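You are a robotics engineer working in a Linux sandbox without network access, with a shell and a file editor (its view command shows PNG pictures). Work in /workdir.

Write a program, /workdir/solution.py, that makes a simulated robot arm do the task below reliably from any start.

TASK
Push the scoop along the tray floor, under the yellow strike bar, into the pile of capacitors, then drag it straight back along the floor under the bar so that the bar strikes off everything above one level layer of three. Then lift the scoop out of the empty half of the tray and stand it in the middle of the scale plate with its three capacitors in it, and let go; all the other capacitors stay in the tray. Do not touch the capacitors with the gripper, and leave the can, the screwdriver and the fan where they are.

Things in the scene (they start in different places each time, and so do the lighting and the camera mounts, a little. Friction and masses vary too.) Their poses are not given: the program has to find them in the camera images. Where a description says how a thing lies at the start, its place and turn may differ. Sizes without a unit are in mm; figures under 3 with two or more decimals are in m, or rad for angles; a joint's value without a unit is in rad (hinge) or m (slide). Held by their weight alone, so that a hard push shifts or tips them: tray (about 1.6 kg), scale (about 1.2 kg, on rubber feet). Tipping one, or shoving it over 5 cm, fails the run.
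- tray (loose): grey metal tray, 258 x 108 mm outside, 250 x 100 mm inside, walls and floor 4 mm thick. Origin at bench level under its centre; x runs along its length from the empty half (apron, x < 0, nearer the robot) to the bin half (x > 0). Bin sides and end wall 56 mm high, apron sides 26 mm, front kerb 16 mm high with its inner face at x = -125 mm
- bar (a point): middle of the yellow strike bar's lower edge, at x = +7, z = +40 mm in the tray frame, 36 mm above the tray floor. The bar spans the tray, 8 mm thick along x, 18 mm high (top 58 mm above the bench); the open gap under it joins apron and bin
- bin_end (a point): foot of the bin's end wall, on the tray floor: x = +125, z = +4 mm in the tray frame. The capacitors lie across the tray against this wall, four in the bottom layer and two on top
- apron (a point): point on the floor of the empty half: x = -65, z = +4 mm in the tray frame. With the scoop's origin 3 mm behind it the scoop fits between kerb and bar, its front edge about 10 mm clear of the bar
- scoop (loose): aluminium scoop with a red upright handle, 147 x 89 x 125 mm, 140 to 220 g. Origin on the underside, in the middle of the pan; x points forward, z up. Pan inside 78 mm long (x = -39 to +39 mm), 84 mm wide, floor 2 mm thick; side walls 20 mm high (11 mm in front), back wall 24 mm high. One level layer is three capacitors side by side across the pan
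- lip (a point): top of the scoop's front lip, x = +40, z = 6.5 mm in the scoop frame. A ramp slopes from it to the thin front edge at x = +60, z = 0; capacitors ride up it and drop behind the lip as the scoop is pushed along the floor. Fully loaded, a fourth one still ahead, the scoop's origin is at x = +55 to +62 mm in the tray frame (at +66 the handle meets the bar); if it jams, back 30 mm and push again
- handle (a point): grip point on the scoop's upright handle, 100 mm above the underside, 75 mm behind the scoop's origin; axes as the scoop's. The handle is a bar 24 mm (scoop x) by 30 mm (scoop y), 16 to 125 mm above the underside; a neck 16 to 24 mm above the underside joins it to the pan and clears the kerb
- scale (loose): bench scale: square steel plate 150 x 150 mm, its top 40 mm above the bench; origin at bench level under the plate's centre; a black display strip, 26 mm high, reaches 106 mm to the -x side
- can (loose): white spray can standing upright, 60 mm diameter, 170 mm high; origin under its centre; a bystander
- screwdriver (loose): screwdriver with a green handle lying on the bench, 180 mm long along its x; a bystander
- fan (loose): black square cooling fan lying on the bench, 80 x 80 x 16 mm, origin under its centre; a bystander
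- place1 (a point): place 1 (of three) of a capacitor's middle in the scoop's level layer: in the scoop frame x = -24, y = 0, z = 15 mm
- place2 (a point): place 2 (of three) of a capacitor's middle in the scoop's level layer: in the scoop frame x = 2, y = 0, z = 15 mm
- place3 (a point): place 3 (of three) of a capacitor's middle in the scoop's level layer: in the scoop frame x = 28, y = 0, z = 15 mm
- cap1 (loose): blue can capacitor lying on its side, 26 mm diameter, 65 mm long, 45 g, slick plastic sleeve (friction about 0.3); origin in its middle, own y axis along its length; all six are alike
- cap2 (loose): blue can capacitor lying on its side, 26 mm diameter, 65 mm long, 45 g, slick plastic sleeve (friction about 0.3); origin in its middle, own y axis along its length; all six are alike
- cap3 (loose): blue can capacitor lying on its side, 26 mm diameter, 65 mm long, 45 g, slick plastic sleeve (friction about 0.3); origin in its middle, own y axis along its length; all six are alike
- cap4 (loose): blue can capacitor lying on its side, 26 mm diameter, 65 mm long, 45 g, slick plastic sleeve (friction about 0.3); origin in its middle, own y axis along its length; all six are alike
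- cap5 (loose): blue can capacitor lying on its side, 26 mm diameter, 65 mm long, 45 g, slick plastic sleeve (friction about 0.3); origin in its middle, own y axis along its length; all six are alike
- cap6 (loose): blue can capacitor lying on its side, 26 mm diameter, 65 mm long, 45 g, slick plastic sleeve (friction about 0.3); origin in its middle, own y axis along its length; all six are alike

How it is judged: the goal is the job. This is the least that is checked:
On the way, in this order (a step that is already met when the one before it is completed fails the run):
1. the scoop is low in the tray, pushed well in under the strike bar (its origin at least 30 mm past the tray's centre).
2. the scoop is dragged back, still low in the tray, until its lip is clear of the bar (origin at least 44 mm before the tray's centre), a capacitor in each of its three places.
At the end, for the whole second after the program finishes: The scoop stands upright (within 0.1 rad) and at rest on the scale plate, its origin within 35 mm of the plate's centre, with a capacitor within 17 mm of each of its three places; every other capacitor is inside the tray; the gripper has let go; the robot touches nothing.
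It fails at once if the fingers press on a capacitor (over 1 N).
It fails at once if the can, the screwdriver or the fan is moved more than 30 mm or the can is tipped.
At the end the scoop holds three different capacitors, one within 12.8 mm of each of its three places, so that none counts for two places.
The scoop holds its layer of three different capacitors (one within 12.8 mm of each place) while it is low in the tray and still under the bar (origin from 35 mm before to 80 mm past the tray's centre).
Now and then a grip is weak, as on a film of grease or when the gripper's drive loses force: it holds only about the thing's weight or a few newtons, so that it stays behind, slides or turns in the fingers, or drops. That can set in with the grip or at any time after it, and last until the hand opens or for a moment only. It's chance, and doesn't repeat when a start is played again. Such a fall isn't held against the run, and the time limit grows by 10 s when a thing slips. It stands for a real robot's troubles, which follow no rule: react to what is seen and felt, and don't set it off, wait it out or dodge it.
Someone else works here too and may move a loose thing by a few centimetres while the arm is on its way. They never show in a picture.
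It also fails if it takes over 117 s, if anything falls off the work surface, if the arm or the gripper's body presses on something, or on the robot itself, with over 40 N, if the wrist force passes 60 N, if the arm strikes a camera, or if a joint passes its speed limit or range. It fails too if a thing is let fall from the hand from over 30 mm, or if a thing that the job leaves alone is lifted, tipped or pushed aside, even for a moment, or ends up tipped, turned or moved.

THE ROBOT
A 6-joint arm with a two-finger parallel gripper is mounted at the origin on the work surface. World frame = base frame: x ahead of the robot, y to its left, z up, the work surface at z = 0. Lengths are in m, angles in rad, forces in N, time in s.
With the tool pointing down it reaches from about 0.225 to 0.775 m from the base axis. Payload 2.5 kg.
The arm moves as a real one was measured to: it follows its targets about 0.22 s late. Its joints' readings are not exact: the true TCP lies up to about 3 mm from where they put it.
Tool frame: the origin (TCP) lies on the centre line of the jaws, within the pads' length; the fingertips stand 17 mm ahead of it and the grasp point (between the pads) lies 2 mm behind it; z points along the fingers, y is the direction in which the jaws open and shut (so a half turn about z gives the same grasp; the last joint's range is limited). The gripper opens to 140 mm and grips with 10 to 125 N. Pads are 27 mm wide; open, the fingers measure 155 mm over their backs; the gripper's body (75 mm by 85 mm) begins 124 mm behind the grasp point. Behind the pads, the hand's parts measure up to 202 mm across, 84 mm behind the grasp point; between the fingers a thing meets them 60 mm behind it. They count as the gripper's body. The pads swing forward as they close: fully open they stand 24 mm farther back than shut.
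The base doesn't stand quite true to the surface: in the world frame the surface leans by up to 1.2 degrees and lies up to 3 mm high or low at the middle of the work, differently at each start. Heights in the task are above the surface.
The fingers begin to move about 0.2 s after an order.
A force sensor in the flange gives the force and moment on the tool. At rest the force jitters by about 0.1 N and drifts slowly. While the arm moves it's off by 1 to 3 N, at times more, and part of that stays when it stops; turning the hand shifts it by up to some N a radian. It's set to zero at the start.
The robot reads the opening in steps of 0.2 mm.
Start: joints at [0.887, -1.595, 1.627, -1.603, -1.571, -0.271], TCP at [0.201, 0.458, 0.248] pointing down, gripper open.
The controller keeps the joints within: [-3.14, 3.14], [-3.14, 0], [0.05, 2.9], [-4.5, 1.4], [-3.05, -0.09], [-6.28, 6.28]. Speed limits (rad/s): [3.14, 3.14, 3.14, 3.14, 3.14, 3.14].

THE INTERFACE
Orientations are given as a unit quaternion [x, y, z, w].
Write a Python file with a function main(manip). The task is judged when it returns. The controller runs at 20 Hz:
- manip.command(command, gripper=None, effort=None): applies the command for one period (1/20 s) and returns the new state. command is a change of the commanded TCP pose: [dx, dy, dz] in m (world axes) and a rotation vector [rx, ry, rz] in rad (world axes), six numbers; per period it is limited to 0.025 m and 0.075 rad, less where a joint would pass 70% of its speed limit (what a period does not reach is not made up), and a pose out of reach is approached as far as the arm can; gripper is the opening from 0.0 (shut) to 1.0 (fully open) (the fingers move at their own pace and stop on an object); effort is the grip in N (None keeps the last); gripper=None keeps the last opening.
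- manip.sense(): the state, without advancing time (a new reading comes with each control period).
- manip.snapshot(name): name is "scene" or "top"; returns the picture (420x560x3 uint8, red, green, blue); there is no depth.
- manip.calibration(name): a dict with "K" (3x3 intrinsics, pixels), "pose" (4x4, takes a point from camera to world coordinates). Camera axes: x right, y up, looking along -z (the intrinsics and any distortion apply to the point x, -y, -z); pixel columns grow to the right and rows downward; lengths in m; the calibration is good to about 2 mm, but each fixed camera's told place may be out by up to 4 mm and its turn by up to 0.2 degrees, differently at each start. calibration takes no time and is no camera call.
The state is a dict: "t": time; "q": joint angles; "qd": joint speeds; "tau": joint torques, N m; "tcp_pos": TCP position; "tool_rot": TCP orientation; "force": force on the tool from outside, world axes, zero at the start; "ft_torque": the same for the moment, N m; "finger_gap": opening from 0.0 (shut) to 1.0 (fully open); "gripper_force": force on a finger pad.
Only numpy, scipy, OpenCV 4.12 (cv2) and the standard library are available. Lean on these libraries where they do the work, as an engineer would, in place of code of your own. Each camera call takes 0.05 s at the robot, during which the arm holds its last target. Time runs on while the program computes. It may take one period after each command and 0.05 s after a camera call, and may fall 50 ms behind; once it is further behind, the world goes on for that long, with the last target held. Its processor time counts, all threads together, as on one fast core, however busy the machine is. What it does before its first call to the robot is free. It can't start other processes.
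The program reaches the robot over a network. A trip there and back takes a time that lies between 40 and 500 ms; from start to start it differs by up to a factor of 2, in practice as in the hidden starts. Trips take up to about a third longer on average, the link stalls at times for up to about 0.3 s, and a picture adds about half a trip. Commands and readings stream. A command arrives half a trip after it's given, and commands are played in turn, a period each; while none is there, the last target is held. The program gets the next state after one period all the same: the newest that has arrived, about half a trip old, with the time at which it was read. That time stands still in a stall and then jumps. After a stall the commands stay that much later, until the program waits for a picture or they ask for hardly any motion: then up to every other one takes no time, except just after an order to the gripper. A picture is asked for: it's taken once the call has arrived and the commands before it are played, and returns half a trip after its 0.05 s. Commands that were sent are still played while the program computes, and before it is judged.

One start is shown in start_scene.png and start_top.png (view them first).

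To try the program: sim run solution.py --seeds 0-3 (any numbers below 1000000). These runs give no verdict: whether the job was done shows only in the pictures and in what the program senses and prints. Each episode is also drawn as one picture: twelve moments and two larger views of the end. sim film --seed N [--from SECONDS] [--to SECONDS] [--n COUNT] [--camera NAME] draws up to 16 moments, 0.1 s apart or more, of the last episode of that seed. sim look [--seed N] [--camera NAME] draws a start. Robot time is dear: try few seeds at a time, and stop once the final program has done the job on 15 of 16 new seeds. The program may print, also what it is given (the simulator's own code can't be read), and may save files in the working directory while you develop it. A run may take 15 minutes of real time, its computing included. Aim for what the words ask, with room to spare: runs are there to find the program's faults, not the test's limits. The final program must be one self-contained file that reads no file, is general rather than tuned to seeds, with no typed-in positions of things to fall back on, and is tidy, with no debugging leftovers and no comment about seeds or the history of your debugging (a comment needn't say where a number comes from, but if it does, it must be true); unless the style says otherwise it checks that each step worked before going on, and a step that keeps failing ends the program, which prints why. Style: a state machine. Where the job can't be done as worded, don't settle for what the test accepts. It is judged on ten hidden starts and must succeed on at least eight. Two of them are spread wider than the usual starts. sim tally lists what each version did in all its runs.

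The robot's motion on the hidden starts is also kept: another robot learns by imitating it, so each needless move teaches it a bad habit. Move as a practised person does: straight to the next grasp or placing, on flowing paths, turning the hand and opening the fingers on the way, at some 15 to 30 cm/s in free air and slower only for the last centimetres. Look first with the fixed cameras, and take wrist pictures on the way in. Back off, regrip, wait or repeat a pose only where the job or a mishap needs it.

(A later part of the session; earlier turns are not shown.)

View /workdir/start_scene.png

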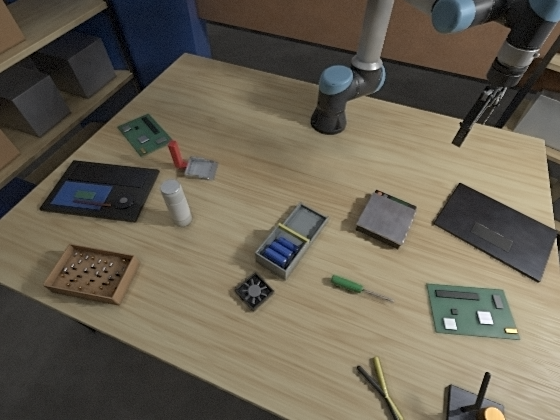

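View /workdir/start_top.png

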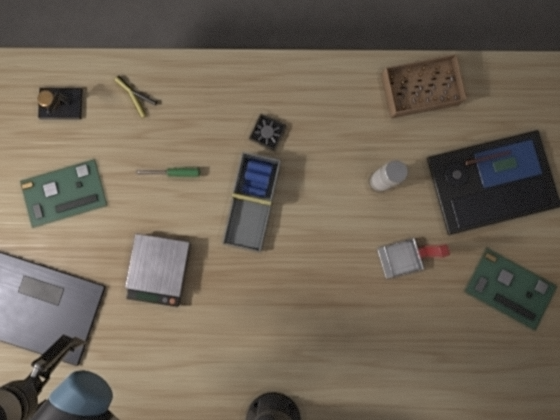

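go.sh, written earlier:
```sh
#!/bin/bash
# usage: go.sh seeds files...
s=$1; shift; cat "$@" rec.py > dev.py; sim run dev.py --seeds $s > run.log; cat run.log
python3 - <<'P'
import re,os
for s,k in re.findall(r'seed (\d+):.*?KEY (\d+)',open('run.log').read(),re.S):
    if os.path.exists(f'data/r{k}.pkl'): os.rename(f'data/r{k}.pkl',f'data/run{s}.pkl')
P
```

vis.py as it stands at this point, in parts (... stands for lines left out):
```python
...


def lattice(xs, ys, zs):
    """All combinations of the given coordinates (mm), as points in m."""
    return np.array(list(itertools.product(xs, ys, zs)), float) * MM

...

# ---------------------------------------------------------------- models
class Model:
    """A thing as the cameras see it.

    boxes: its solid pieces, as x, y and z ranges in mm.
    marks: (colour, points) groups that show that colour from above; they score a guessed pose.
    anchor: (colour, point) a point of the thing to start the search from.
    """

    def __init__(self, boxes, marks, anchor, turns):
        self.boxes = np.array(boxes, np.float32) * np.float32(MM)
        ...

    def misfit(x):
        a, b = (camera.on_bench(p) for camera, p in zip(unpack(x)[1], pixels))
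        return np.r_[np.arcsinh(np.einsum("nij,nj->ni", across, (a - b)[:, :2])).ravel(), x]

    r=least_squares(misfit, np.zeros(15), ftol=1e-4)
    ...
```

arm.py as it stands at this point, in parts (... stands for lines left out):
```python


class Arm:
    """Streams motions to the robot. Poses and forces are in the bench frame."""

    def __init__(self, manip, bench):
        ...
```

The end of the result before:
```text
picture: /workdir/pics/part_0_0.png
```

View /workdir/pics/part_0_0.png

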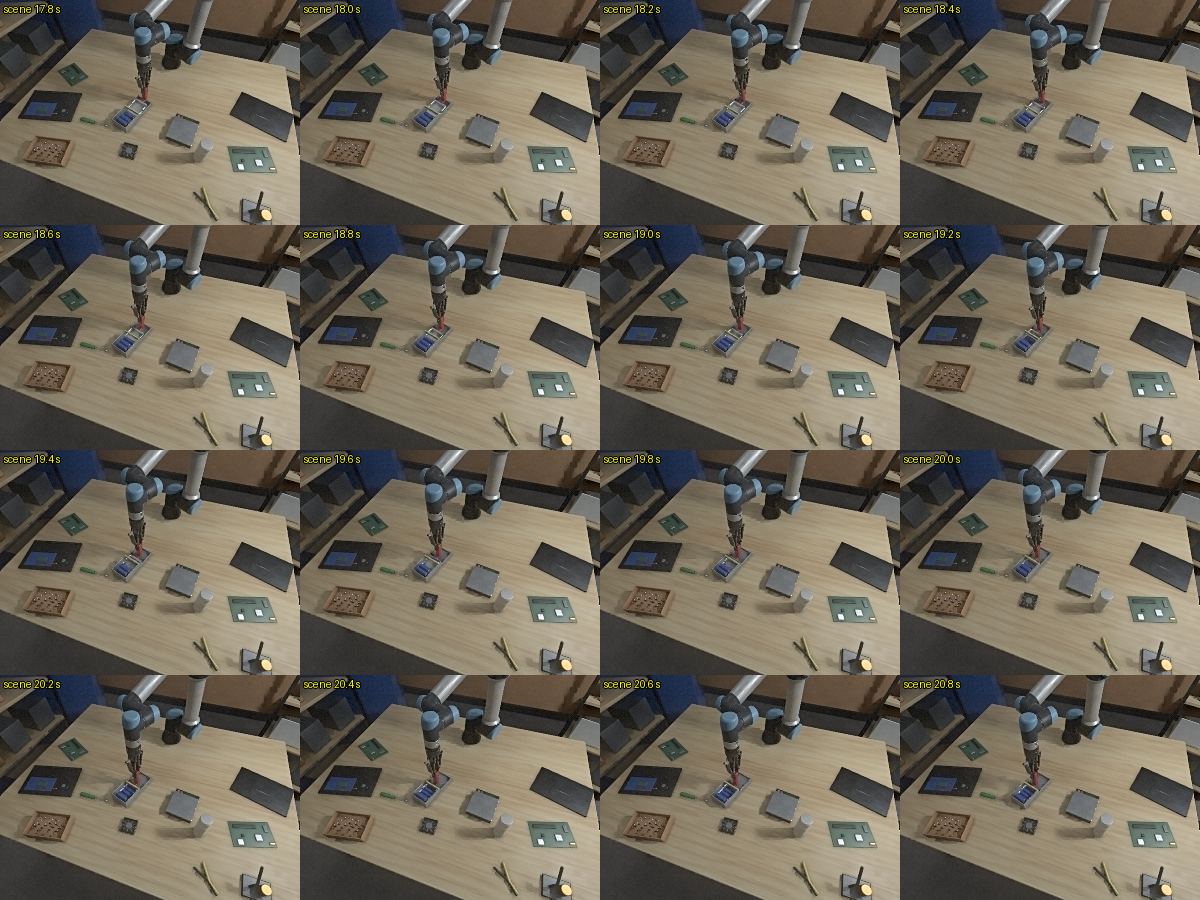

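```bash
cd /workdir; cat > solution.py <<'E'
"""Scoop one level layer of three capacitors out of the tray and stand the scoop on the scale.

The two fixed cameras give the bench plane and the poses of scoop, tray, scale and can; the wrist
sensor finds the tray floor and the scale plate and tells when the push jams. The job itself is the
state machine in class Job. Poses are 4x4 frames in the bench frame (z = 0 on the bench), in metres.
"""
import itertools
from collections import Counter

import cv2
import numpy as np
from scipy.optimize import least_squares
from scipy.spatial.transform import Rotation

cv2.setNumThreads(1)

# ---------------------------------------------------------------- geometry
MM = 1e-3
UP = np.array([0.0, 0.0, 1.0])
inv = np.linalg.inv
norm = np.linalg.norm


def frame(position=(0, 0, 0), rotvec=(0, 0, 0)):
    T = np.eye(4)
    T[:3, :3] = cv2.Rodrigues(np.array(rotvec, float))[0]
    T[:3, 3] = position
    return T


def level(x, y, z, yaw=0.0):
    return frame((x, y, z), (0, 0, yaw))


def apply(T, points):
    return np.asarray(points) @ T[:3, :3].T + T[:3, 3]


def yaw_of(T):
    return np.arctan2(T[1, 0], T[0, 0])


def tilt_of(T):
    return np.arccos(min(T[2, 2], 1.0))


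def wrap(angle):
    return (angle + np.pi) % (2 * np.pi) - np.pi


def ramp(values, low, high):
    return np.clip((values - low) / (high - low), 0, 1)


def lattice(xs, ys, zs):
    """All combinations of the given coordinates (mm), as points in m."""
    return np.array(list(itertools.product(xs, ys, zs)), float) * MM


def ring(radius, z, count):
    angles = np.linspace(0, 2 * np.pi, count, endpoint=False)
    return np.c_[radius * np.cos(angles), radius * np.sin(angles), np.full(count, z)] * MM


# ---------------------------------------------------------------- the things
class Model:
    """A thing as the cameras see it.

    boxes: its solid pieces as x, y and z ranges in mm; the first is the floor or plate.
    marks: (colour, points) groups that show that colour in the pictures; they score a guessed pose.
    anchor: (colour, point) a point of the thing from which the search starts.
    turns: how many turns about the vertical the search tries.
    """

    def __init__(self, boxes, marks, anchor, turns):
        self.boxes = np.float32(np.array(boxes) * MM)
        self.corners = np.concatenate([lattice(*box) for box in boxes])
        self.marks, self.anchor, self.turns = marks, anchor, turns

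    def distance(self, pose, points):
        """Horizontal distance of points from the thing's bounding box."""
        local = apply(inv(pose), points)[..., :2]
        return norm(local - np.clip(local, self.corners.min(0)[:2], self.corners.max(0)[:2]), axis=-1)


BAR = ((3, 11), (-54, 54), (40, 58))
TRAY = Model(
    boxes=[((-125, 125), (-50, 50), (0, 4)), BAR,
           ((-129, -125), (-54, 54), (0, 16)), ((125, 129), (-54, 54), (0, 56)),
           ((-129, 3), (-54, -50), (0, 26)), ((-129, 3), (50, 54), (0, 26)),
           ((3, 125), (-54, -50), (0, 56)), ((3, 125), (50, 54), (0, 56))],
    marks=[("grey", lattice((-118, -80, -40, 30, 70, 118), (-44, 44), (26,))),
           ("warm", np.r_[lattice((-110, -60, 60, 110), (-68, 68), (26,)), lattice((-143, 148), (-30, 30), (20,))]),
           ("warm", lattice((7,), (-40, -20, 0, 20, 40), (56,))),
           ("blue", lattice((75, 95), (-15, 15), (35,)))],
    anchor=("blue", (85 * MM, 0, 35 * MM)), turns=72)
PAN = [((-39, 40), (-42, 42), (0, 2)), ((-41.5, -39), (-44.5, 44.5), (0, 24)),
       ((-39, 15), (-44.5, -42), (0, 20)), ((-39, 15), (42, 44.5), (0, 20)),
       ((15, 40), (-44.5, -42), (0, 11)), ((15, 40), (42, 44.5), (0, 11)),
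       ((39, 50), (-44.5, 44.5), (0, 5.5)), ((50, 60), (-44.5, 44.5), (0, 1))]
HANDLE = [((-87, -63), (-15, 15), (16, 125)), ((-63, -41.5), (-12, 12), (16, 24))]
SCOOP = Model(
    boxes=PAN + HANDLE,
    marks=[("grey", lattice((-25, 0, 25, 50), (-35, 0, 35), (8,))),
           ("warm", np.r_[lattice((-20, 15, 50), (-56, 56), (8,)), lattice((72,), (-30, 0, 30), (0,))]),
           ("red", lattice((-75,), (0,), (30, 50, 70, 90, 115)))],
    anchor=("red", (-75 * MM, 0, 70 * MM)), turns=60)
# In the hand, over the grey tray or scale, only the foot of the red handle stands out.
HELD_SCOOP = Model(
    boxes=PAN + HANDLE,
    marks=[("red", np.r_[lattice((-68,), (-7, 7), (28, 40, 52)), lattice((-54,), (-5, 5), (24,))]),
           ("not red", np.r_[lattice((-32,), (-10, 0, 10), (20,)), lattice((-70,), (-27, 27), (25, 45))])],
    anchor=None, turns=1)
SCALE = Model(
    boxes=[((-75, 75), (-75, 75), (34, 40)), ((-72, 72), (-72, 72), (2, 34)), ((-106, -72), (-72, 72), (2, 26))],
    marks=[("pale", lattice((-60, 0, 62), (-62, 0, 62), (40,))),
           ("warm", np.r_[lattice((-80, -10, 60), (-90, 90), (25,)), lattice((-120, 92), (-55, 0, 55), (25,))]),
           ("dark", lattice((-92,), (0, 20, 40, 60), (26,)))],
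    anchor=("broad", (-15 * MM, 0, 35 * MM)), turns=48)
CAN = Model(
    boxes=[((-30, 30), (-30, 30), (0, 170))],
    marks=[("pale", ring(20, 170, 8)), ("pale", lattice((0,), (0,), (40, 80, 120))), ("warm", ring(46, 170, 12))],
    anchor=("pale", (0, 0, 170 * MM)), turns=1)

CAN_RADIUS = 30 * MM
TRAY_FLOOR = 4 * MM
PLATE_TOP = 40 * MM
# Strips across the pan that are all blue only when three capacitors lie in it.
LAYER = lattice((-29, -11, 2, 15, 32), (-22, -11, 0, 11, 22), (18,)).reshape(5, 5, 3)
# Boxes round the fingers, the linkage and the wrist, in the tool frame.
HAND = [lattice((-16, 16), (-32, 32), (-60, 18)), lattice((-25, 25), (-75, 75), (-150, -65)),
        lattice((-55, 55), (-55, 55), (-400, -150))]

# ---------------------------------------------------------------- vision
GRID = 3 * MM
# The part of the bench within the arm's reach, as a grid of points.
WORK_AREA = np.dstack(np.meshgrid(np.arange(0.15, 0.90, GRID), np.arange(-0.60, 0.60, GRID), [0.0], indexing="ij"))
TINT_BLUR = 2.0                                                 # pixels: colour is less sharp than brightness
SUBPIXELS = np.array([(-3, -1), (1, -3), (3, 1), (-1, 3)]) / 8  # where in a pixel rays are cast
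# How far x, y, z and the turns about them may be off when a pose is fitted.
STANDING = np.array([0.02, 0.02, 0, 0, 0, 0.2])
LEANING = np.array([0.02, 0.02, 0.02, 0.2, 0.2, 0.2])
SHIFTED = np.array([0.005, 0.005, 0, 0, 0, 0])


class Camera:
    def __init__(self, K, pose):
        self.K, self.pose = np.asarray(K, float), np.asarray(pose, float)

    def project(self, points):
        p = (points - self.pose[:3, 3]) @ ((self.pose[:3, :3] * (1, -1, -1)) @ self.K.T)
        return p[..., :2] / p[..., 2:]

    def rays(self, pixels):
        return ((pixels - self.K[:2, 2]) / np.diag(self.K)[:2] * (1, -1)) @ self.pose[:3, :2].T - self.pose[:3, 2]

    def on_bench(self, pixels):
        rays = self.rays(pixels)
        return self.pose[:3, 3] - rays * (self.pose[2, 3] / rays[:, 2:])


def blur(image, sigma):
    return cv2.GaussianBlur(image, (0, 0), sigma).reshape(image.shape)


class View:
    """One picture, split into colour maps (0 to 1). Colours are judged against the bench's own."""

    def __init__(self, camera, picture):
        self.camera = camera
        rgb = picture.astype(np.float32)
        self.light = rgb @ np.float32([0.299, 0.587, 0.114])
        self.tint = rgb[..., :1] - rgb[..., 1:]
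        total = 3 * blur(self.light, TINT_BLUR) + 20
        rosy, warm = self.tint[..., 0] / total, self.tint[..., 1] / total
        warm0, rosy0, light0 = (np.median(self.at(m, WORK_AREA[::4, ::4])) for m in (warm, rosy, self.light))
        cool, bright = 1 - warm / warm0, self.light / light0
        red, grey = ramp(rosy - rosy0, 0.04, 0.14), ramp(cool, 0.25, 0.75)
        self.colour = {
            "grey": grey, "red": red, "not red": 1 - red,
            "warm": (1 - grey) * (1 - red),  # the wood and the yellow bar
            "blue": ramp(-warm, 0.06, 0.13),
            "dark": ramp(cool, 0.1, 0.4) * ramp(-bright, -0.6, -0.4),
            "pale": ramp(cool, 0.15, 0.5) * ramp(bright, 0.45, 0.65)}

    def at(self, image, points):
        """The image's values where a two-dimensional array of points appears."""
        return cv2.remap(image, np.float32(self.camera.project(points)), None, cv2.INTER_LINEAR)

    def shows(self, colour, points):
        return self.at(self.colour[colour], points)


def match_grain(views):
    """Match patches of bare wood between two views.

    Returns where each patch lies in either view, and a weight matrix for each match.
    """
    grains = []
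    for view in views:
        shade = np.log(view.at(view.light, WORK_AREA) + 5)
        bare = cv2.erode(np.uint8(view.shows("warm", WORK_AREA) > 0.7), np.ones((9, 9), np.uint8))
        grains.append((np.clip(blur(shade, 0.8) - blur(shade, 3), -0.03, 0.03) * bare, bare))
    (first, bare), (second, _) = grains
    slopes = np.dstack(np.gradient(first))
    half, reach = 16, 9
    edge = half + reach
    here, there, weights = [], [], []
    for i, j in itertools.product(range(edge, first.shape[0] - edge, 20), range(edge, first.shape[1] - edge, 24)):
        patch = np.s_[i - half:i + half + 1, j - half:j + half + 1]
        if bare[patch].mean() < 0.7:
            continue
        match = cv2.matchTemplate(second[i - edge:i + edge + 1, j - edge:j + edge + 1], first[patch],
                                  cv2.TM_CCOEFF_NORMED)
        _, best, _, (v, u) = cv2.minMaxLoc(match)
        if best > 0.6 and 0 < u < 2 * reach:
            before, peak, after = match[u - 1:u + 2, v]
            u += 0.5 * (before - after) / (before - 2 * peak + after)
            here.append(WORK_AREA[i, j])
            there.append(WORK_AREA[i, j] + np.array([u - reach, v - reach, 0]) * GRID)
            # A match is sharp across the grain and vague along it.
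            axes = np.linalg.svd(slopes[patch].reshape(-1, 2), full_matrices=False)[2]
            weights.append(axes / [[0.5 * MM], [6 * MM]])
    return np.reshape(here, (-1, 3)), np.reshape(there, (-1, 3)), np.reshape(weights, (-1, 2, 2))


def survey(views):
    """The bench frame in the world, and the cameras in the bench frame, corrected to agree with each other."""
    *places, weights = match_grain(views)
    pixels = [view.camera.project(points) for view, points in zip(views, places)]
    # Unknowns, in units of their expected size: bench height and lean, then each camera's shift and turn.
    spread = np.r_[3 * MM, 0.012, 0.012, np.tile([2 * MM] * 3 + [0.0015] * 3, 2)]
    middle = WORK_AREA.mean((0, 1))

    def unpack(x):
        x = x * spread
        bench = frame(middle + x[0] * UP, (x[1], x[2], 0)) @ frame(-middle)
        return bench, [Camera(view.camera.K, inv(bench) @ view.camera.pose @ frame(error[:3], error[3:]))
                       for view, error in zip(views, x[3:].reshape(2, 6))]

    def misfit(x):
        a, b = (camera.on_bench(p) for camera, p in zip(unpack(x)[1], pixels))
        return np.r_[np.arcsinh(np.einsum("nij,nj->ni", weights, (a - b)[:, :2])).ravel(), x]

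    return unpack(least_squares(misfit, np.zeros(len(spread)), ftol=1e-4).x)


def score(model, views, poses):
    """How well each pose agrees with the model's colour marks, 0 to 1."""
    poses = np.reshape(poses, (-1, 4, 4))
    return np.mean([view.shows(colour, points @ poses[:, :3, :3].transpose(0, 2, 1) + poses[:, None, :3, 3]).mean(1)
                    for colour, points in model.marks for view in views], 0)


def search(model, views, near=None, height=0.0, taken=()):
    """Best coarse pose standing at the given height, and its score.

    near: an earlier pose to keep close to. taken: (model, pose) of things that are in the way.
    """
    colour, anchor = model.anchor
    spots = WORK_AREA[::2, ::2] + (anchor[2] + height) * UP
    if colour == "broad":
        # The middle of a grey patch about as wide as the scale.
        depth = cv2.distanceTransform(np.uint8(views[0].shows("grey", spots) > 0.3), cv2.DIST_L2, 3) * 2 * GRID
        likely = (0.058 < depth) & (depth < 0.1) & (depth > cv2.dilate(depth, np.ones((9, 9))) - 0.007)
    else:
        likely = np.min([view.shows(colour, spots) for view in views], 0) > 0.4
    yaws = np.linspace(-np.pi, np.pi, model.turns, endpoint=False)
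    if near is not None:
        likely |= (colour == "broad")
        likely &= norm(spots - apply(near, anchor), axis=-1) < 0.08
        yaws = yaws[np.abs(wrap(yaws - yaw_of(near))) < 0.7]
    for other, pose in taken:
        likely &= other.distance(pose, spots) > 0.02
    spots = spots[likely]
    best = None, 0.0
    for yaw in yaws if len(spots) else ():
        poses = np.tile(level(0, 0, 0, yaw), (len(spots), 1, 1))
        poses[:, :3, 3] = spots - poses[0, :3, :3] @ anchor
        scores = score(model, views, poses)
        if scores.max() > best[1]:
            best = poses[scores.argmax()], scores.max()
    return best


def cast(model, origin, rays):
    """Trace rays given in the model's frame. Returns the face each meets (0: none, 1: the floor) and the point."""
    inverse = 1 / np.ascontiguousarray(rays.T, np.float32)
    depth, face = np.full(len(rays), 9, np.float32), np.zeros(len(rays), int)
    for k, box in enumerate(model.boxes - np.float32(origin)[:, None]):
        a, b = box[:, :1] * inverse, box[:, 1:] * inverse
        entries = np.minimum(a, b)
        entry = entries.max(0)
        hit = np.flatnonzero(entry < np.minimum(np.maximum(a, b).min(0), depth))
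        depth[hit] = entry[hit]
        face[hit] = 3 + 3 * k - entries[:, hit].argmax(0)
    return face, origin + rays * depth[:, None]


def draw(model, camera, window):
    """Per pixel of the window: the share that each face covers, the point of the model nearby, and its weight."""
    pixels = np.mgrid[window][::-1]
    shape, pixels = pixels.shape[1:], pixels.reshape(2, -1).T
    face, points = cast(model, camera.pose[:3, 3], camera.rays((pixels[:, None] + SUBPIXELS).reshape(-1, 2)))
    shown = np.bincount(np.r_[0, 1, face]) > 0
    face, count = (np.cumsum(shown) - 1)[face], shown.sum()
    cover = np.bincount(np.arange(len(face)) // len(SUBPIXELS) * count + face, minlength=len(pixels) * count)
    cover = np.float32(cover.reshape(*shape, -1) / len(SUBPIXELS))
    solid = blur(1 - cover[..., 0], 1.5)
    surface = np.float32((points * (face > 0)[:, None]).reshape(*shape, -1, 3).mean(2))
    return cover, blur(surface, 1.5) / (solid[..., None] + 1e-6), solid


def compare(model, pose, view, screens, softness):
    """Draw the model, each face in the shade that suits the picture best, and compare it with the picture.

    Returns the normal equations for a change of pose in the model's frame.
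    """
    camera = Camera(view.camera.K, inv(pose) @ view.camera.pose)
    corners, size = camera.project(model.corners), np.array(view.light.shape[::-1])
    low, high = np.int32(np.clip(corners.min(0) - 7, 0, size - 9)), np.int32(np.clip(corners.max(0) + 9, 9, size))
    window = np.s_[low[1]:high[1], low[0]:high[0]]
    cover, surface, solid = draw(model, camera, window)
    used = np.uint8((solid > 0.03) & (view.colour["blue"][window] < 0.3))
    for screen in screens:
        cv2.fillConvexPoly(used, cv2.convexHull(np.int32(np.round(view.camera.project(screen) - low))), 0)
    used = used > 0
    matrix, vector = np.zeros((6, 6)), np.zeros(6)
    if used.sum() < 30:
        return matrix, vector
    surface = surface[used].astype(float)
    moves = list(np.eye(3)) + [np.cross(axis, surface) for axis in np.eye(3)]
    flow = np.stack([camera.project(surface + 1e-4 * move) for move in moves], -1)
    flow = np.float32((flow - camera.project(surface)[..., None]) / 1e-4)

    for seen, sharpness, noise in ((blur(view.light[window][..., None], softness), np.hypot(0.6, softness), 5.0),
                                   (view.tint[window], TINT_BLUR, 3.0)):
        share = blur(cover, sharpness)
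        # The background and the floor carry shadows, so they take their shade from the pixels nearby.
        behind = sum(part * blur(seen * part ** 16, 2.5) / (blur(part ** 16, 2.5) + 1e-20)
                     for part in (share[..., :1], share[..., 1:2]))
        faces, target = share[used][:, 2:], (seen - behind)[used]
        weight = np.ones((len(faces), 1), np.float32)
        for _ in range(2):
            weighted = (faces * weight).T
            shading = inv(weighted @ faces + 0.02 * np.eye(faces.shape[1], dtype=np.float32))
            shades = shading @ (weighted @ target + 0.02 * target.mean(0))
            misfit = (target - faces @ shades) / noise
            weight = 1 / (1 + (misfit ** 2).mean(1, keepdims=True) / 4)
        slope = np.stack(np.gradient(behind + share[..., 2:] @ shades, axis=(1, 0)), -1)[used]
        jacobian = -(slope @ flow).reshape(len(faces), -1) / noise
        jacobian = (jacobian - faces @ (shading @ (weighted @ jacobian))).reshape(len(faces), -1, 6)
        weighted = (jacobian * weight[..., None]).reshape(-1, 6).T
        matrix += weighted @ jacobian.reshape(-1, 6)
        vector += weighted @ misfit.ravel()
    return matrix, vector


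def refine(model, views, pose, freedom=STANDING, screens=()):
    """Fit the model to the pictures, coarse to fine. screens: corners of whatever may hide or confuse it."""
    free = np.flatnonzero(freedom)
    prior, total = 10 / freedom[free] ** 2, np.zeros(6)
    for softness in (1.5, 1.0, 0.6, 0.4, 0.4, 0.4):
        matrices, vectors = zip(*(compare(model, pose, view, screens, softness) for view in views))
        step = np.zeros(6)
        # The shades follow the picture and so hide part of the error: step somewhat further.
        step[free] = 1.4 * np.linalg.solve(sum(matrices)[np.ix_(free, free)] + np.diag(prior),
                                           sum(vectors)[free] - prior * total[free])
        total += step
        pose = pose @ frame(step[:3], step[3:])
    return pose


def track(model, views, pose, screens):
    """The pose of a thing that was seen before and may have been moved a little since."""
    found, quality = search(model, views, near=pose)
    moved = quality > score(model, views, pose)[0] + 0.03
    return refine(model, views, found if moved else pose, screens=screens)


def holds_layer(views, scoop):
    """Whether capacitors fill the pan from the back wall to the lip."""
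    strips = [np.sort(view.shows("blue", apply(scoop, LAYER)))[:, -3:].mean(1) for view in views]
    note("layer", *strips)
    return np.max(strips, 0).min() > 0.6


# ---------------------------------------------------------------- the arm
PERIOD = 0.05
STROKE = 140 * MM
DOWN = frame(rotvec=(np.pi, 0, 0))
FAST, BRISK, GENTLE = 0.28, 0.18, 0.09  # m/s
TURN_RATE = 1.1                         # rad/s
ROUNDING = np.hanning(11)[1:-1]         # filter that eases paths in and out and rounds their corners
WRIST_RANGE = 6.0
CONTACT = 4.0                           # N


def tool_frame(p):
    """TCP frame from a waypoint [x, y, z, lean x, lean y, yaw], whose yaw counts on past a half turn."""
    return level(p[0], p[1], p[2], p[5]) @ frame(rotvec=(p[3], p[4], 0)) @ DOWN


def waypoint(T, near_yaw):
    T = T @ DOWN
    yaw = near_yaw + wrap(yaw_of(T) - near_yaw)
    lean = Rotation.from_matrix((level(0, 0, 0, -yaw) @ T)[:3, :3]).as_rotvec()
    return np.r_[T[:3, 3], lean[:2], yaw + lean[2]]


def shifted(p, x=0.0, y=0.0, z=0.0):
    return p + (x, y, z, 0, 0, 0)


class Arm:
    """Streams motions to the robot. Poses and forces are in the bench frame."""

    def __init__(self, manip, bench):
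        self.manip, self.bench = manip, bench
        self.state = manip.sense()
        self.target = waypoint(self.tcp, 0.0)
        self.tare()

    @property
    def tcp(self):
        return inv(self.bench) @ frame(self.state["tcp_pos"], Rotation.from_quat(self.state["tool_rot"]).as_rotvec())

    @property
    def gap(self):
        return self.state["finger_gap"] * STROKE

    @property
    def force(self):
        return (self.state["force"] - self.rest["force"]) @ self.bench[:3, :3]

    @property
    def moment(self):
        return (self.state["ft_torque"] - self.rest["ft_torque"]) @ self.bench[:3, :3]

    def tare(self):
        self.rest = self.state

    def refresh(self):
        self.state = self.manip.sense()

    def wrist_at(self, p):
        """The last joint's angle, roughly, at a waypoint."""
        here = waypoint(self.tcp, self.target[5])
        return self.state["q"][5] + np.arctan2(p[1], p[0]) - np.arctan2(here[1], here[0]) - (p[5] - here[5])

    def step(self, target=None, gap=None, effort=None):
        target = self.target if target is None else target
        old, new = (self.bench @ tool_frame(p) for p in (self.target, target))
        turn = Rotation.from_matrix(new[:3, :3] @ old[:3, :3].T).as_rotvec()
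        self.state = self.manip.command(np.r_[new[:3, 3] - old[:3, 3], turn],
                                        gripper=None if gap is None else gap / STROKE, effort=effort)
        self.target = target

    def wait(self, done, seconds):
        """Hold still until done() or for so long. Returns done()."""
        for _ in range(round(seconds / PERIOD)):
            if done():
                return True
            self.step()
        return done()

    def plan(self, legs):
        """Waypoints, one a period, along legs of (waypoint, speed), with the corners rounded."""
        times, points = [0.0], [self.target]
        for goal, speed in legs:
            change = goal - points[-1]
            times.append(times[-1] + max(norm(change[:3]) / speed, norm(change[3:]) / TURN_RATE, 1e-3))
            points.append(goal)
        pad = len(ROUNDING) - 1
        ticks = np.arange(1 - pad, np.ceil(times[-1] / PERIOD) + pad + 1) * PERIOD
        return np.transpose([np.convolve(np.interp(ticks, times, column), ROUNDING / ROUNDING.sum(), "valid")
                             for column in np.transpose(points)])

    def move(self, legs, stop=lambda: False):
        """Follow the legs. Returns False, having braked, if stop() cut the move short."""
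        before = self.target
        for p in self.plan(legs):
            if stop():
                pace = self.target - before
                for share in (0.6, 0.3):
                    self.step(self.target + share * pace)
                return False
            before = self.target
            self.step(p)
        return True

    def touch_down(self, legs, depth):
        """Follow the legs, then creep down by up to depth. Returns whether something was touched.

        The target never leads the arm by more than 1.5 mm, which bounds the force however late the
        readings are; on contact it returns to the height at which the contact was felt.
        """
        def touching():
            return self.force[2] > CONTACT

        for p in self.plan(legs):
            if touching():
                break
            self.step(p)
        lowest = self.target[2] - depth
        for _ in range(round(depth / (0.05 * MM))):
            height = self.tcp[2, 3]
            if touching():
                self.step(shifted(self.target, z=min(height - self.target[2], 0.02)))
                return True
            if height < lowest:
                break
            self.step(shifted(self.target, z=np.clip(height - 1.5 * MM - self.target[2], -0.3 * MM, 0)))
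        return False


# ---------------------------------------------------------------- the job
GRIP_HEIGHT = 90 * MM    # of the TCP above the scoop's underside
OPENING = 60 * MM
OVER_HANDLE = 75 * MM    # rise of the TCP from the grip that takes the fingertips clear of the handle
OVER_CAN = 215 * MM      # height of the TCP at which the fingertips clear the can
CARRY_HEIGHT = 70 * MM   # of the scoop's underside; clears the tray and the scale
APRON = -70 * MM         # places of the scoop's origin along the tray: between kerb and bar,
WELL_IN = 32 * MM        # far enough for three capacitors to have dropped behind the lip,
FULL_DEPTH = 57 * MM     # and the end of the push
JAM_MOMENT = 1.1         # N m at the wrist; less than it takes to slide the tray
SURE = 0.7               # score from which a thing counts as found
MAX_VISITS = 5


class GiveUp(Exception):
    pass


class Grip:
    """A way of holding the handle: the TCP in the scoop's frame, the width between the pads, the force."""

    def __init__(self, yaw, width, effort):
        self.pose, self.width, self.effort = level(-75 * MM, 0, GRIP_HEIGHT, yaw) @ DOWN, width, effort


# With the pads in front of and behind the handle, neither load nor push can pivot the scoop in the fingers.
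# The grip from the sides relies on friction for that and is only used when the can is in the way.
FORE_AND_AFT = [Grip(yaw, 24 * MM, 40) for yaw in (np.pi / 2, -np.pi / 2)]
SIDEWAYS = [Grip(yaw, 30 * MM, 100) for yaw in (0, np.pi)]


class Job:
    """The state machine. Each state does one step, checks it, and returns the next state."""

    def __init__(self, manip):
        self.manip = manip
        self.arm = self.cameras = self.views = None
        self.scoop = self.tray = self.scale = self.can = None
        self.grip = None
        self.held = None     # the TCP in the scoop's frame, as last measured
        self.loaded = False

    def run(self):
        visits, state = Counter(), self.survey_bench
        while state:
            visits[state] += 1
            if visits[state] > MAX_VISITS:
                raise GiveUp(f"the step '{state.__name__}' keeps failing")
            note("STATE", state.__name__)
            state = state()

    # ---- helpers
    def look(self):
        """Take both pictures. The scene camera comes last, when the arm has settled."""
        self.views = [View(camera, self.manip.snapshot(name)) for name, camera in zip(("top", "scene"), self.cameras)]
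        self.arm.refresh()

    def hand_screens(self):
        return [apply(self.arm.tcp, box) for box in HAND]

    def screens(self):
        """What hides the bench while the scoop is held."""
        return self.hand_screens() + [apply(self.scoop, np.concatenate([lattice(*box) for box in boxes]))
                                      for boxes in (PAN, HANDLE)]

    def holding_at(self, scoop):
        """The waypoint that puts the held scoop at the given pose."""
        return waypoint(scoop @ self.held, self.arm.target[5])

    def in_tray(self, x, z):
        return self.holding_at(self.tray @ level(x, 0, z))

    def scoop_in_tray(self):
        """Where the scoop's origin is in the tray's frame, by the arm's latest reading."""
        return (inv(self.tray) @ self.arm.tcp @ inv(self.held))[:3, 3]

    def grip_lost(self):
        return abs(self.arm.gap - self.grip.width) > 4 * MM or self.arm.state["gripper_force"] < self.grip.effort / 3

    def can_clearance(self, tcp, held=None):
        """The room between the can and the hand, with the scoop if held, at a TCP frame."""
        can = apply(inv(tcp), self.can[:3, 3])[:2]
        room = norm(can - np.clip(can, (-0.022, -0.08), (0.022, 0.08)))
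        if held is not None:
            room = min(room, SCOOP.distance(tcp @ inv(held), self.can[:3, 3]))
        return room - CAN_RADIUS

    def carry(self, goal):
        """Lift the scoop and take it to a pose, round the can if need be. Returns False if the grip is lost."""
        arm, end = self.arm, self.holding_at(goal)
        lifted = np.r_[arm.target[:2], end[2], arm.target[3:]]
        away = lifted[:2] - self.can[:2, 3]
        away /= norm(away)
        other_way = end - (0, 0, 0, 0, 0, 2 * np.pi * np.sign(end[5] - lifted[5]))
        routes = [[(lifted, BRISK), (shifted(lifted, *away * detour), BRISK), (finish, FAST)]
                  for finish in (end, other_way) if abs(arm.wrist_at(finish)) < WRIST_RANGE
                  for detour in (0, 0.04, 0.08, 0.13)]
        enough = min(0.035, *(self.can_clearance(tool_frame(p), self.held) - 3 * MM for p in (lifted, end)))
        rooms = []
        for route in routes:
            rooms.append(min(self.can_clearance(tool_frame(p), self.held) for p in arm.plan(route)[::2]))
            if rooms[-1] >= enough:
                break
        note("rooms", np.array(rooms), enough)
        return arm.move(routes[np.argmax(rooms)], self.grip_lost)

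    def check_grip(self):
        """Find the held scoop in the scene picture. Returns False if it has slid or turned in the fingers."""
        tcp, view = self.arm.tcp, self.views[1:]
        screens = self.hand_screens() + [apply(self.tray, lattice(*BAR))]
        expected = tcp @ inv(self.held)
        # Between the pads it can slide down or across them, and turn about the jaws' axis.
        slips = [tcp @ frame((across, 0, down), (0, turn, 0)) @ inv(self.held)
                 for down in np.arange(0, 56, 4) * MM for across in (0, -6 * MM, 6 * MM)
                 for turn in np.arange(-6, 7) * 0.08]
        scores = score(HELD_SCOOP, view, slips)
        self.scoop = refine(HELD_SCOOP, view, expected, SHIFTED, screens)
        quality = score(HELD_SCOOP, view, self.scoop)[0]
        note("grip", inv(expected) @ self.scoop, quality, scores.max(), inv(expected) @ slips[scores.argmax()])
        firm = norm(self.scoop[:3, 3] - expected[:3, 3]) < 8 * MM and quality > max(scores.max() - 0.12, SURE)
        if not firm:
            self.scoop = slips[scores.argmax()]
        self.held = inv(self.scoop) @ tcp
        return firm and not self.grip_lost()

    def let_go(self):
        """Open the fingers and raise them clear of the handle. Returns whether they opened."""
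        arm = self.arm
        arm.step(gap=OPENING)
        if not arm.wait(lambda: arm.gap > self.grip.width + 8 * MM, 2.0):
            raise GiveUp("the fingers do not open")
        arm.move([(shifted(arm.target, z=OVER_HANDLE), BRISK)])

    # ---- states
    def survey_bench(self):
        self.views = [View(Camera(*(self.manip.calibration(name)[key] for key in ("K", "pose"))),
                           self.manip.snapshot(name)) for name in ("top", "scene")]
        bench, self.cameras = survey(self.views)
        for view, camera in zip(self.views, self.cameras):
            view.camera = camera
        found = []
        for name, model in (("scoop", SCOOP), ("tray", TRAY), ("scale", SCALE), ("can", CAN)):
            pose, quality = search(model, self.views, taken=found if model is CAN else ())
            note(name, pose, quality)
            if quality < SURE:
                print(f"the {name} is not to be seen")
                return self.survey_bench
            found.append((model, pose))
        self.scoop, self.tray, self.scale, self.can = (pose for _, pose in found)
        self.scoop = refine(SCOOP, self.views, self.scoop)
        self.arm = Arm(self.manip, bench)
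        note("bench", bench, *[c.pose for c in self.cameras])
        return self.approach

    def approach(self):
        """Bring the opened hand over the handle, and see whether the scoop is still there."""
        arm = self.arm
        roomy = [max(grips, key=lambda grip: -abs(waypoint(self.scoop @ grip.pose, arm.target[5])[5] - arm.target[5]))
                 for grips in (FORE_AND_AFT, SIDEWAYS)]
        self.grip = max(roomy, key=lambda grip: min(self.can_clearance(self.scoop @ grip.pose), 12 * MM))
        over = waypoint(self.scoop @ level(0, 0, OVER_HANDLE) @ self.grip.pose, arm.target[5])
        legs = [(over, BRISK)]
        if norm(over[:2] - arm.target[:2]) > 0.08:
            high = np.r_[over[:2], max(over[2], OVER_CAN), over[3:]]
            middle = (arm.target + high) / 2
            middle[:2] *= max(1, 0.32 / norm(middle[:2]))  # bow out from the base
            middle[2] = max(middle[2], OVER_CAN)
            legs = [(middle, FAST), (high, FAST)] + legs
        arm.step(gap=OPENING)
        arm.move(legs)

        self.views[1] = View(self.cameras[1], self.manip.snapshot("scene"))
        arm.refresh()
        if tilt_of(self.scoop) > 0.03 or self.scoop[2, 3] > MM:
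            return self.grasp
        seen = track(SCOOP, self.views[1:], self.scoop, self.hand_screens()[:2] + [apply(self.can, CAN.corners)])
        shift = norm(seen[:3, 3] - self.scoop[:3, 3]) + 0.07 * abs(wrap(yaw_of(seen) - yaw_of(self.scoop)))
        note("relook", seen, shift, score(SCOOP, self.views[1:], seen))
        if score(SCOOP, self.views[1:], seen)[0] < SURE:
            return self.relocate
        if shift > 5 * MM:
            self.scoop = seen
        return self.grasp

    def grasp(self):
        arm, self.held = self.arm, self.grip.pose
        goal = self.holding_at(self.scoop)
        over = self.holding_at(self.scoop @ level(0, 0, OVER_HANDLE))
        arm.tare()
        if not arm.move([(over, BRISK), (goal, 0.14)], lambda: arm.force[2] > 2 * CONTACT):
            arm.move([(over, BRISK)])
            return self.relocate
        arm.step(gap=0.0, effort=self.grip.effort)
        if not arm.wait(lambda: not self.grip_lost(), 2.0):
            self.let_go()
            return self.relocate
        return self.lift_out if self.loaded else self.carry_to_tray

    def carry_to_tray(self):
        """Bring the scoop over the apron, and measure tray and scoop there in the same pictures."""
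        if not self.carry(self.tray @ level(APRON, 0, CARRY_HEIGHT)):
            return self.put_down
        self.look()
        firm = self.check_grip()
        self.tray = track(TRAY, self.views, self.tray, self.screens())
        note("tray", self.tray, self.held, score(TRAY, self.views, self.tray))
        return self.lower_into_tray if firm else self.put_down

    def lower_into_tray(self):
        arm = self.arm
        over = self.in_tray(APRON, CARRY_HEIGHT)
        over[2] = arm.target[2]
        arm.tare()
        touched = arm.touch_down([(over, GENTLE), (self.in_tray(APRON, 0.035), 0.12),
                                  (self.in_tray(APRON, TRAY_FLOOR + 2.5 * MM), 0.06)], depth=8 * MM)
        error = self.scoop_in_tray()[2] - TRAY_FLOOR
        note("touch", touched, error)
        if self.grip_lost():
            return self.put_down
        if not touched or error > 6 * MM:
            return self.carry_to_tray
        self.held = level(0, 0, error) @ self.held
        return self.push

    def push(self):
        """Push along the floor into the pile, slowing where the capacitors may jam against the end wall."""
        arm, skim = self.arm, TRAY_FLOOR + 0.5 * MM
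        strained = []  # depths at which the wrist has lately felt the strain of a jam

        def stuck():
            if arm.moment @ self.tray[:3, 1] > JAM_MOMENT:
                strained.append(self.scoop_in_tray()[0])
            else:
                strained.clear()
            return len(strained) >= 2 or self.grip_lost()

        start = self.scoop_in_tray()[0]
        legs = [(self.in_tray(x, skim), speed) for x, speed in ((start, 0.01), (-0.025, 0.08), (0.028, PS), (FULL_DEPTH, 0.02))
                if x >= start]
        reached = arm.move(legs, stuck) and not arm.wait(stuck, 0.3)
        if self.grip_lost():
            return self.put_down
        if reached:
            note("full")
            return self.drag_back
        depth = (inv(self.tray) @ tool_frame(arm.target) @ inv(self.held))[0, 3]
        note("jam", strained[0], depth)
        self.tray = self.tray @ level(max(depth - strained[0] - 2 * MM, 0), 0, 0)
        self.pushes = getattr(self, "pushes", 0) + 1
        if self.pushes > 1:
            return self.drag_back
        arm.move([(self.in_tray(strained[0] - 0.03, skim), 0.06)])
        arm.wait(lambda: False, 0.4)
        return self.push

    def drag_back(self):
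        if not self.arm.move([(self.in_tray(APRON, TRAY_FLOOR + 0.5 * MM), 0.08)], self.grip_lost):
            return self.put_down
        return self.lift_out

    def lift_out(self):
        """Raise the scoop just over the apron's sides, and check grip and load before leaving the tray."""
        arm = self.arm
        if not arm.move([(shifted(arm.target, z=0.032), GENTLE)], self.grip_lost):
            return self.put_down
        self.look()
        if not self.check_grip():
            return self.put_down
        self.tray = refine(TRAY, self.views, self.tray, screens=self.screens())
        note("tray", self.tray)
        self.loaded = holds_layer(self.views, self.scoop)
        return self.carry_to_scale if self.loaded else self.carry_to_tray

    def carry_to_scale(self):
        if not self.carry(level(*self.scale[:2, 3], CARRY_HEIGHT, yaw_of(self.scoop))):
            return self.put_down
        self.look()
        firm = self.check_grip()
        self.scale = track(SCALE, self.views, self.scale, self.screens() + [apply(self.can, CAN.corners)])
        note("scale", self.scale, score(SCALE, self.views, self.scale))
        return self.place

    def place(self):
        arm = self.arm
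        goal = self.holding_at(level(*self.scale[:2, 3], PLATE_TOP + 3.5 * MM, yaw_of(self.scoop)))
        arm.tare()
        touched = arm.touch_down([(shifted(goal, z=0.012), GENTLE), (goal, 0.05)], depth=10 * MM)
        self.scoop = arm.tcp @ inv(self.held)
        note("touch", touched, self.scoop)
        self.let_go()
        return self.verify

    def verify(self):
        self.look()
        self.scoop = refine(SCOOP, self.views[1:], self.scoop, screens=self.hand_screens() + [apply(self.can, CAN.corners)])
        note("final", inv(self.scale) @ self.scoop, score(HELD_SCOOP, self.views[1:], self.scoop), holds_layer(self.views, self.scoop))
        return None

    def put_down(self):
        self.look()
        self.arm.wait(lambda: False, 1)
        self.look()
        raise GiveUp("slip")

    def relocate(self):
        raise GiveUp("lost")


PS = 0.04


def main(manip):
    try:
        Job(manip).run()
    except GiveUp as reason:
        print("Stopped:", reason)
E
./go.sh 3-8 solution.py | grep -v -e STATE -e KEY -e bench -e drawn
```

```text
seed 3: ran (30.01 s, 0.65 s of it while the program computed)
  peaks (forces smoothed over 0.04 s; joint_speed as a share of its limit): {'wrist_N': 16.72, 'joint_speed': 0.47}; upsets: ['scoop was moved 25 mm at 2.2 s']
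  printed:
    0.73 scoop [477.8 202.3 0.0 | 0.0 0.0 -132.0] 0.9578
    0.79 tray [533.0 -12.0 0.0 | 0.0 0.0 0.0] 0.9717
    0.79 scale [573.0 -198.0 0.0 | 0.0 0.0 0.0] 0.9852
    0.79 can [678.0 294.0 0.0 | 0.0 0.0 -180.0] 0.9151
    3.41 relook [464.0 217.8 0.0 | 0.0 0.0 -132.5] 0.0252 [0.8818]
    5.11 rooms [0.0659] 0.035
    8.82 grip [7.0 -1.7 -0.0 | -0.0 0.0 -0.0] 0.9944 1.0 [-0.0 -8.3 -2.9 | -9.2 0.0 0.0]
    8.93 tray [532.3 -11.1 0.0 | 0.0 0.0 2.8] [-82.0 1.7 90.0 | 180.0 0.0 -90.0] [0.9466]
    11.43 touch True 0.001
    14.88 jam 0.0417 0.0532
    18.23 jam 0.0424 0.054
    21.64 grip [-7.1 -0.1 0.0 | 0.0 0.0 0.0] 1.0 0.9955 [0.0 1.3 0.2 | 4.6 0.0 -0.0]
    21.75 tray [551.9 -8.9 0.0 | 0.0 0.0 2.4]
    21.75 layer [0.8423 1.     1.     1.     1.    ] [1. 1. 1. 1. 1.]
    21.75 rooms [0.2687] 0.035
    23.87 grip [-3.6 -4.2 0.0 | -0.0 0.0 0.0] 0.9689 1.0 [0.0 -1.3 0.4 | -4.6 0.0 0.0]
    23.98 scale [573.6 -194.7 0.0 | 0.0 0.0 4.5] [0.7453]
    26.43 touch True [573.8 -194.7 40.3 | -0.0 -0.0 2.8]
    28.55 layer [0.99 1.   1.   1.   1.  ] [1. 1. 1. 1. 1.]
    28.55 final [2.6 -2.3 40.3 | -0.0 -0.0 -3.6] [0.981] True
seed 4: ran (27.8 s, 0.76 s of it while the program computed)
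  peaks (forces smoothed over 0.04 s; joint_speed as a share of its limit): {'wrist_N': 13.17, 'joint_speed': 0.27}
  printed:
    0.72 scoop [551.0 208.5 0.0 | 0.0 0.0 -30.0] 0.9844
    0.78 tray [583.9 46.0 0.0 | 0.0 0.0 -15.0] 0.9756
    0.78 scale [494.5 -164.1 0.0 | 0.0 0.0 15.0] 0.9599
    0.78 can [684.0 -276.0 0.0 | 0.0 0.0 -180.0] 0.9568
    3.35 relook [558.2 205.6 0.0 | 0.0 0.0 -25.1] 0.0026 [0.9816]
    5.04 rooms [0.2767] 0.035
    7.33 grip [2.5 2.1 0.0 | 0.0 0.0 0.0] 0.9638 0.9837 [-0.0 6.0 0.0 | 0.0 0.0 0.0]
    7.45 tray [583.7 50.8 0.0 | 0.0 0.0 -14.4] [-77.5 -2.1 90.0 | 180.0 0.0 90.0] [0.923]
    9.70 touch True 0.0016
    12.99 jam 0.0393 0.0502
    16.29 jam 0.04 0.0512
    19.69 grip [-5.3 -0.8 0.0 | -0.0 0.0 0.0] 0.9553 0.9812 [0.0 -1.3 0.1 | -4.6 0.0 0.0]
    19.82 tray [602.4 47.6 0.0 | 0.0 0.0 -14.4]
    19.82 layer [0.6667 0.9197 1.     1.     1.    ] [1. 1. 1. 1. 1.]
    19.82 rooms [0.1223] 0.035
    22.02 grip [-0.2 -2.4 -0.0 | 0.0 0.0 -0.0] 0.8358 0.9894 [0.0 6.0 0.0 | 0.0 0.0 -0.0]
    22.14 scale [496.4 -157.2 0.0 | 0.0 0.0 14.6] [0.7054]
    24.25 touch True [496.4 -157.3 41.4 | -0.0 -0.0 -14.4]
    26.34 layer [0.9848 1.     1.     1.     1.    ] [1. 1. 1. 1. 1.]
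    26.34 final [-7.5 -10.3 41.4 | -0.0 -0.0 -31.7] [0.8699] True
seed 5: ran (32.85 s, 0.68 s of it while the program computed)
  peaks (forces smoothed over 0.04 s; joint_speed as a share of its limit): {'wrist_N': 15.64, 'joint_speed': 0.36}
  printed:
    0.95 scoop [469.4 -170.4 0.0 | 0.0 0.0 12.0] 1.0
    1.01 tray [504.3 8.8 0.0 | 0.0 0.0 -10.0] 0.9924
    1.01 scale [464.9 304.0 0.0 | 0.0 0.0 -7.5] 0.9858
    1.01 can [726.0 -306.0 0.0 | 0.0 0.0 -180.0] 0.9136
    4.78 relook [471.9 -170.6 0.0 | 0.0 0.0 10.9] 0.0037 [1.]
    6.43 rooms [0.1819] 0.035
    9.10 grip [7.9 0.6 -0.0 | 0.0 0.0 0.0] 0.9633 1.0 [-0.0 1.2 0.3 | 4.6 0.0 0.0]
    9.21 tray [505.0 10.8 0.0 | 0.0 0.0 -7.4] [-82.9 -0.6 90.0 | 180.0 0.0 90.0] [0.9544]
    12.26 touch True -0.0
    15.80 jam 0.0421 0.0551
    19.31 jam 0.0427 0.0556
    22.98 grip [-5.2 -0.9 0.0 | -0.0 0.0 0.0] 0.9949 0.9823 [0.0 -8.3 1.1 | -9.2 0.0 -0.0]
    23.09 tray [527.8 8.5 0.0 | 0.0 0.0 -7.3]
    23.09 layer [0.8519 1.     1.     1.     1.    ] [1. 1. 1. 1. 1.]
    23.09 rooms [0.3191] 0.035
    25.75 grip [-2.9 -5.3 -0.0 | -0.0 0.0 -0.0] 1.0 1.0 [0.0 -14.3 1.2 | -9.2 0.0 -0.0]
    25.88 scale [468.3 307.6 0.0 | 0.0 0.0 -5.9] [0.6242]
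    28.88 touch True [468.4 307.6 39.3 | 0.0 -0.0 -7.4]
    31.33 layer [1. 1. 1. 1. 1.] [1. 1. 1. 1. 1.]
    31.33 final [1.7 3.9 39.3 | 0.0 -0.0 2.7] [1.] True
seed 6: ran (31.14 s, 0.63 s of it while the program computed)
  peaks (forces smoothed over 0.04 s; joint_speed as a share of its limit): {'wrist_N': 14.25, 'joint_speed': 0.29}
  printed:
    0.80 scoop [363.9 228.7 0.0 | 0.0 0.0 126.0] 0.9616
    0.80 tray [551.3 -10.6 0.0 | 0.0 0.0 -5.0] 0.9865
    0.87 scale [393.0 -312.0 0.0 | 0.0 0.0 0.0] 0.8426
    0.87 can [684.0 312.0 0.0 | 0.0 0.0 -180.0] 0.882
    3.42 relook [369.9 222.1 0.0 | 0.0 0.0 125.7] 0.0033 [0.9143]
    5.02 rooms [0.1839] 0.035
    8.82 grip [3.2 -4.0 0.0 | 0.0 0.0 -0.0] 0.9335 0.9551 [-0.0 -8.3 -2.9 | -9.2 0.0 0.0]
    8.93 tray [552.0 -9.1 0.0 | 0.0 0.0 -4.3] [-78.2 4.0 90.0 | 180.0 0.0 -90.0] [0.9514]
    11.72 touch True 0.0002
    15.07 jam 0.039 0.0511
    18.52 jam 0.0399 0.0542
    22.00 grip [-5.5 -0.1 0.0 | -0.0 0.0 0.0] 0.9569 0.9717 [-0.0 -1.2 0.6 | -4.6 0.0 0.0]
    22.12 tray [575.6 -9.6 0.0 | 0.0 0.0 -4.2]
    22.12 layer [0.7515 1.     1.     1.     0.9973] [1. 1. 1. 1. 1.]
    22.12 rooms [0.2729] 0.035
    24.73 grip [0.4 -4.4 -0.0 | -0.0 0.0 0.0] 0.9209 1.0 [-0.0 -1.2 -3.4 | -4.6 0.0 0.0]
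    24.84 scale [396.7 -312.9 0.0 | 0.0 0.0 1.5] [0.6898]
    27.39 touch True [396.7 -312.9 40.2 | -0.0 0.0 -4.3]
    29.67 layer [0.9972 1.     1.     1.     1.    ] [1. 1. 1. 1. 1.]
    29.67 final [-3.4 -10.5 40.2 | -0.0 0.0 -12.7] [0.9078] True
seed 7: ran (31.54 s, 0.71 s of it while the program computed)
  peaks (forces smoothed over 0.04 s; joint_speed as a share of its limit): {'wrist_N': 8.84, 'joint_speed': 0.56}
  printed:
    0.79 scoop [398.4 -364.6 0.0 | 0.0 0.0 102.0] 0.9861
    0.85 tray [486.3 32.8 0.0 | 0.0 0.0 -10.0] 0.9729
    0.85 scale [530.5 308.1 0.0 | 0.0 0.0 -15.0] 0.8486
    0.85 can [696.0 -300.0 0.0 | 0.0 0.0 -180.0] 0.9322
    5.42 relook [401.9 -363.0 0.0 | 0.0 0.0 103.9] 0.0034 [0.9374]
    7.03 rooms [0.2083] 0.035
    10.51 grip [2.6 -1.7 -0.0 | -0.0 0.0 -0.0] 0.9406 0.9525 [0.0 0.0 -4.0 | -0.0 0.0 -0.0]
    10.66 tray [488.1 32.8 0.0 | 0.0 0.0 -9.1] [-77.6 1.7 90.0 | 180.0 0.0 -90.0] [0.9583]
    12.66 touch True 0.0028
    16.06 jam 0.0394 0.0523
    19.36 jam 0.0396 0.0512
    22.82 grip [-4.8 0.2 0.0 | -0.0 0.0 -0.0] 0.9702 0.9852 [0.0 -1.4 0.4 | -4.6 0.0 -0.0]
    22.97 tray [509.4 30.6 0.0 | 0.0 0.0 -9.2]
    22.97 layer [0.8146 1.     1.     1.     1.    ] [1. 1. 1. 1. 1.]
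    22.97 rooms [0.3261] 0.035
    25.47 grip [-1.9 -2.6 -0.0 | -0.0 0.0 0.0] 0.9028 0.965 [0.0 1.4 -11.8 | 4.6 0.0 -0.0]
    25.55 scale [549.8 305.3 0.0 | 0.0 0.0 -10.3] [0.561]
    27.80 touch True [549.9 305.3 41.6 | 0.0 -0.0 -9.1]
    30.06 layer [1. 1. 1. 1. 1.] [1. 1. 1. 1. 1.]
    30.06 final [2.4 0.8 41.6 | 0.0 -0.0 1.2] [0.9933] True
seed 8: ran (32.05 s, 0.62 s of it while the program computed)
  peaks (forces smoothed over 0.04 s; joint_speed as a share of its limit): {'wrist_N': 15.7, 'joint_speed': 0.37}; upsets: ['scoop was moved 16 mm at 4.4 s']
  printed:
    0.78 scoop [385.0 -265.5 0.0 | 0.0 0.0 -150.0] 0.902
    0.83 tray [516.3 -44.8 0.0 | 0.0 0.0 10.0] 0.9696
    0.83 scale [530.9 262.0 0.0 | 0.0 0.0 -7.5] 0.8106
    0.83 can [720.0 288.0 0.0 | 0.0 0.0 -180.0] 0.8085
    4.67 relook [394.2 -250.5 0.0 | 0.0 0.0 -149.1] 0.0126 [0.8236]
    6.38 rooms [0.3353] 0.035
    10.56 grip [3.6 -1.9 0.0 | 0.0 0.0 -0.0] 0.9467 0.945 [0.0 -8.3 -2.9 | -9.2 0.0 0.0]
    10.69 tray [511.4 -46.3 0.0 | 0.0 0.0 10.1] [-78.6 1.9 90.0 | 180.0 0.0 -90.0] [0.9412]
    13.19 touch True 0.0011
    16.44 jam 0.0374 0.0492
    19.69 jam 0.0377 0.0495
    23.12 grip [-4.1 0.6 -0.0 | -0.0 0.0 0.0] 0.9791 0.9894 [0.0 0.0 0.0 | -0.0 0.0 0.0]
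    23.25 tray [530.5 -42.7 0.0 | 0.0 0.0 9.9]
    23.25 layer [0.7841 1.     1.     1.     1.    ] [1. 1. 1. 1. 1.]
    23.25 rooms [0.1008] 0.035
    25.87 grip [0.9 -3.8 0.0 | -0.0 0.0 -0.0] 0.9645 0.9869 [-0.0 1.3 -7.8 | 4.6 0.0 -0.0]
    25.99 scale [540.0 262.0 0.0 | 0.0 0.0 -4.9] [0.6784]
    28.34 touch True [540.0 262.1 40.8 | 0.0 -0.0 10.1]
    30.58 layer [1. 1. 1. 1. 1.] [1. 1. 1. 1. 1.]
    30.58 final [-0.9 3.6 40.8 | 0.0 -0.0 19.2] [0.9909] True
6 run
```

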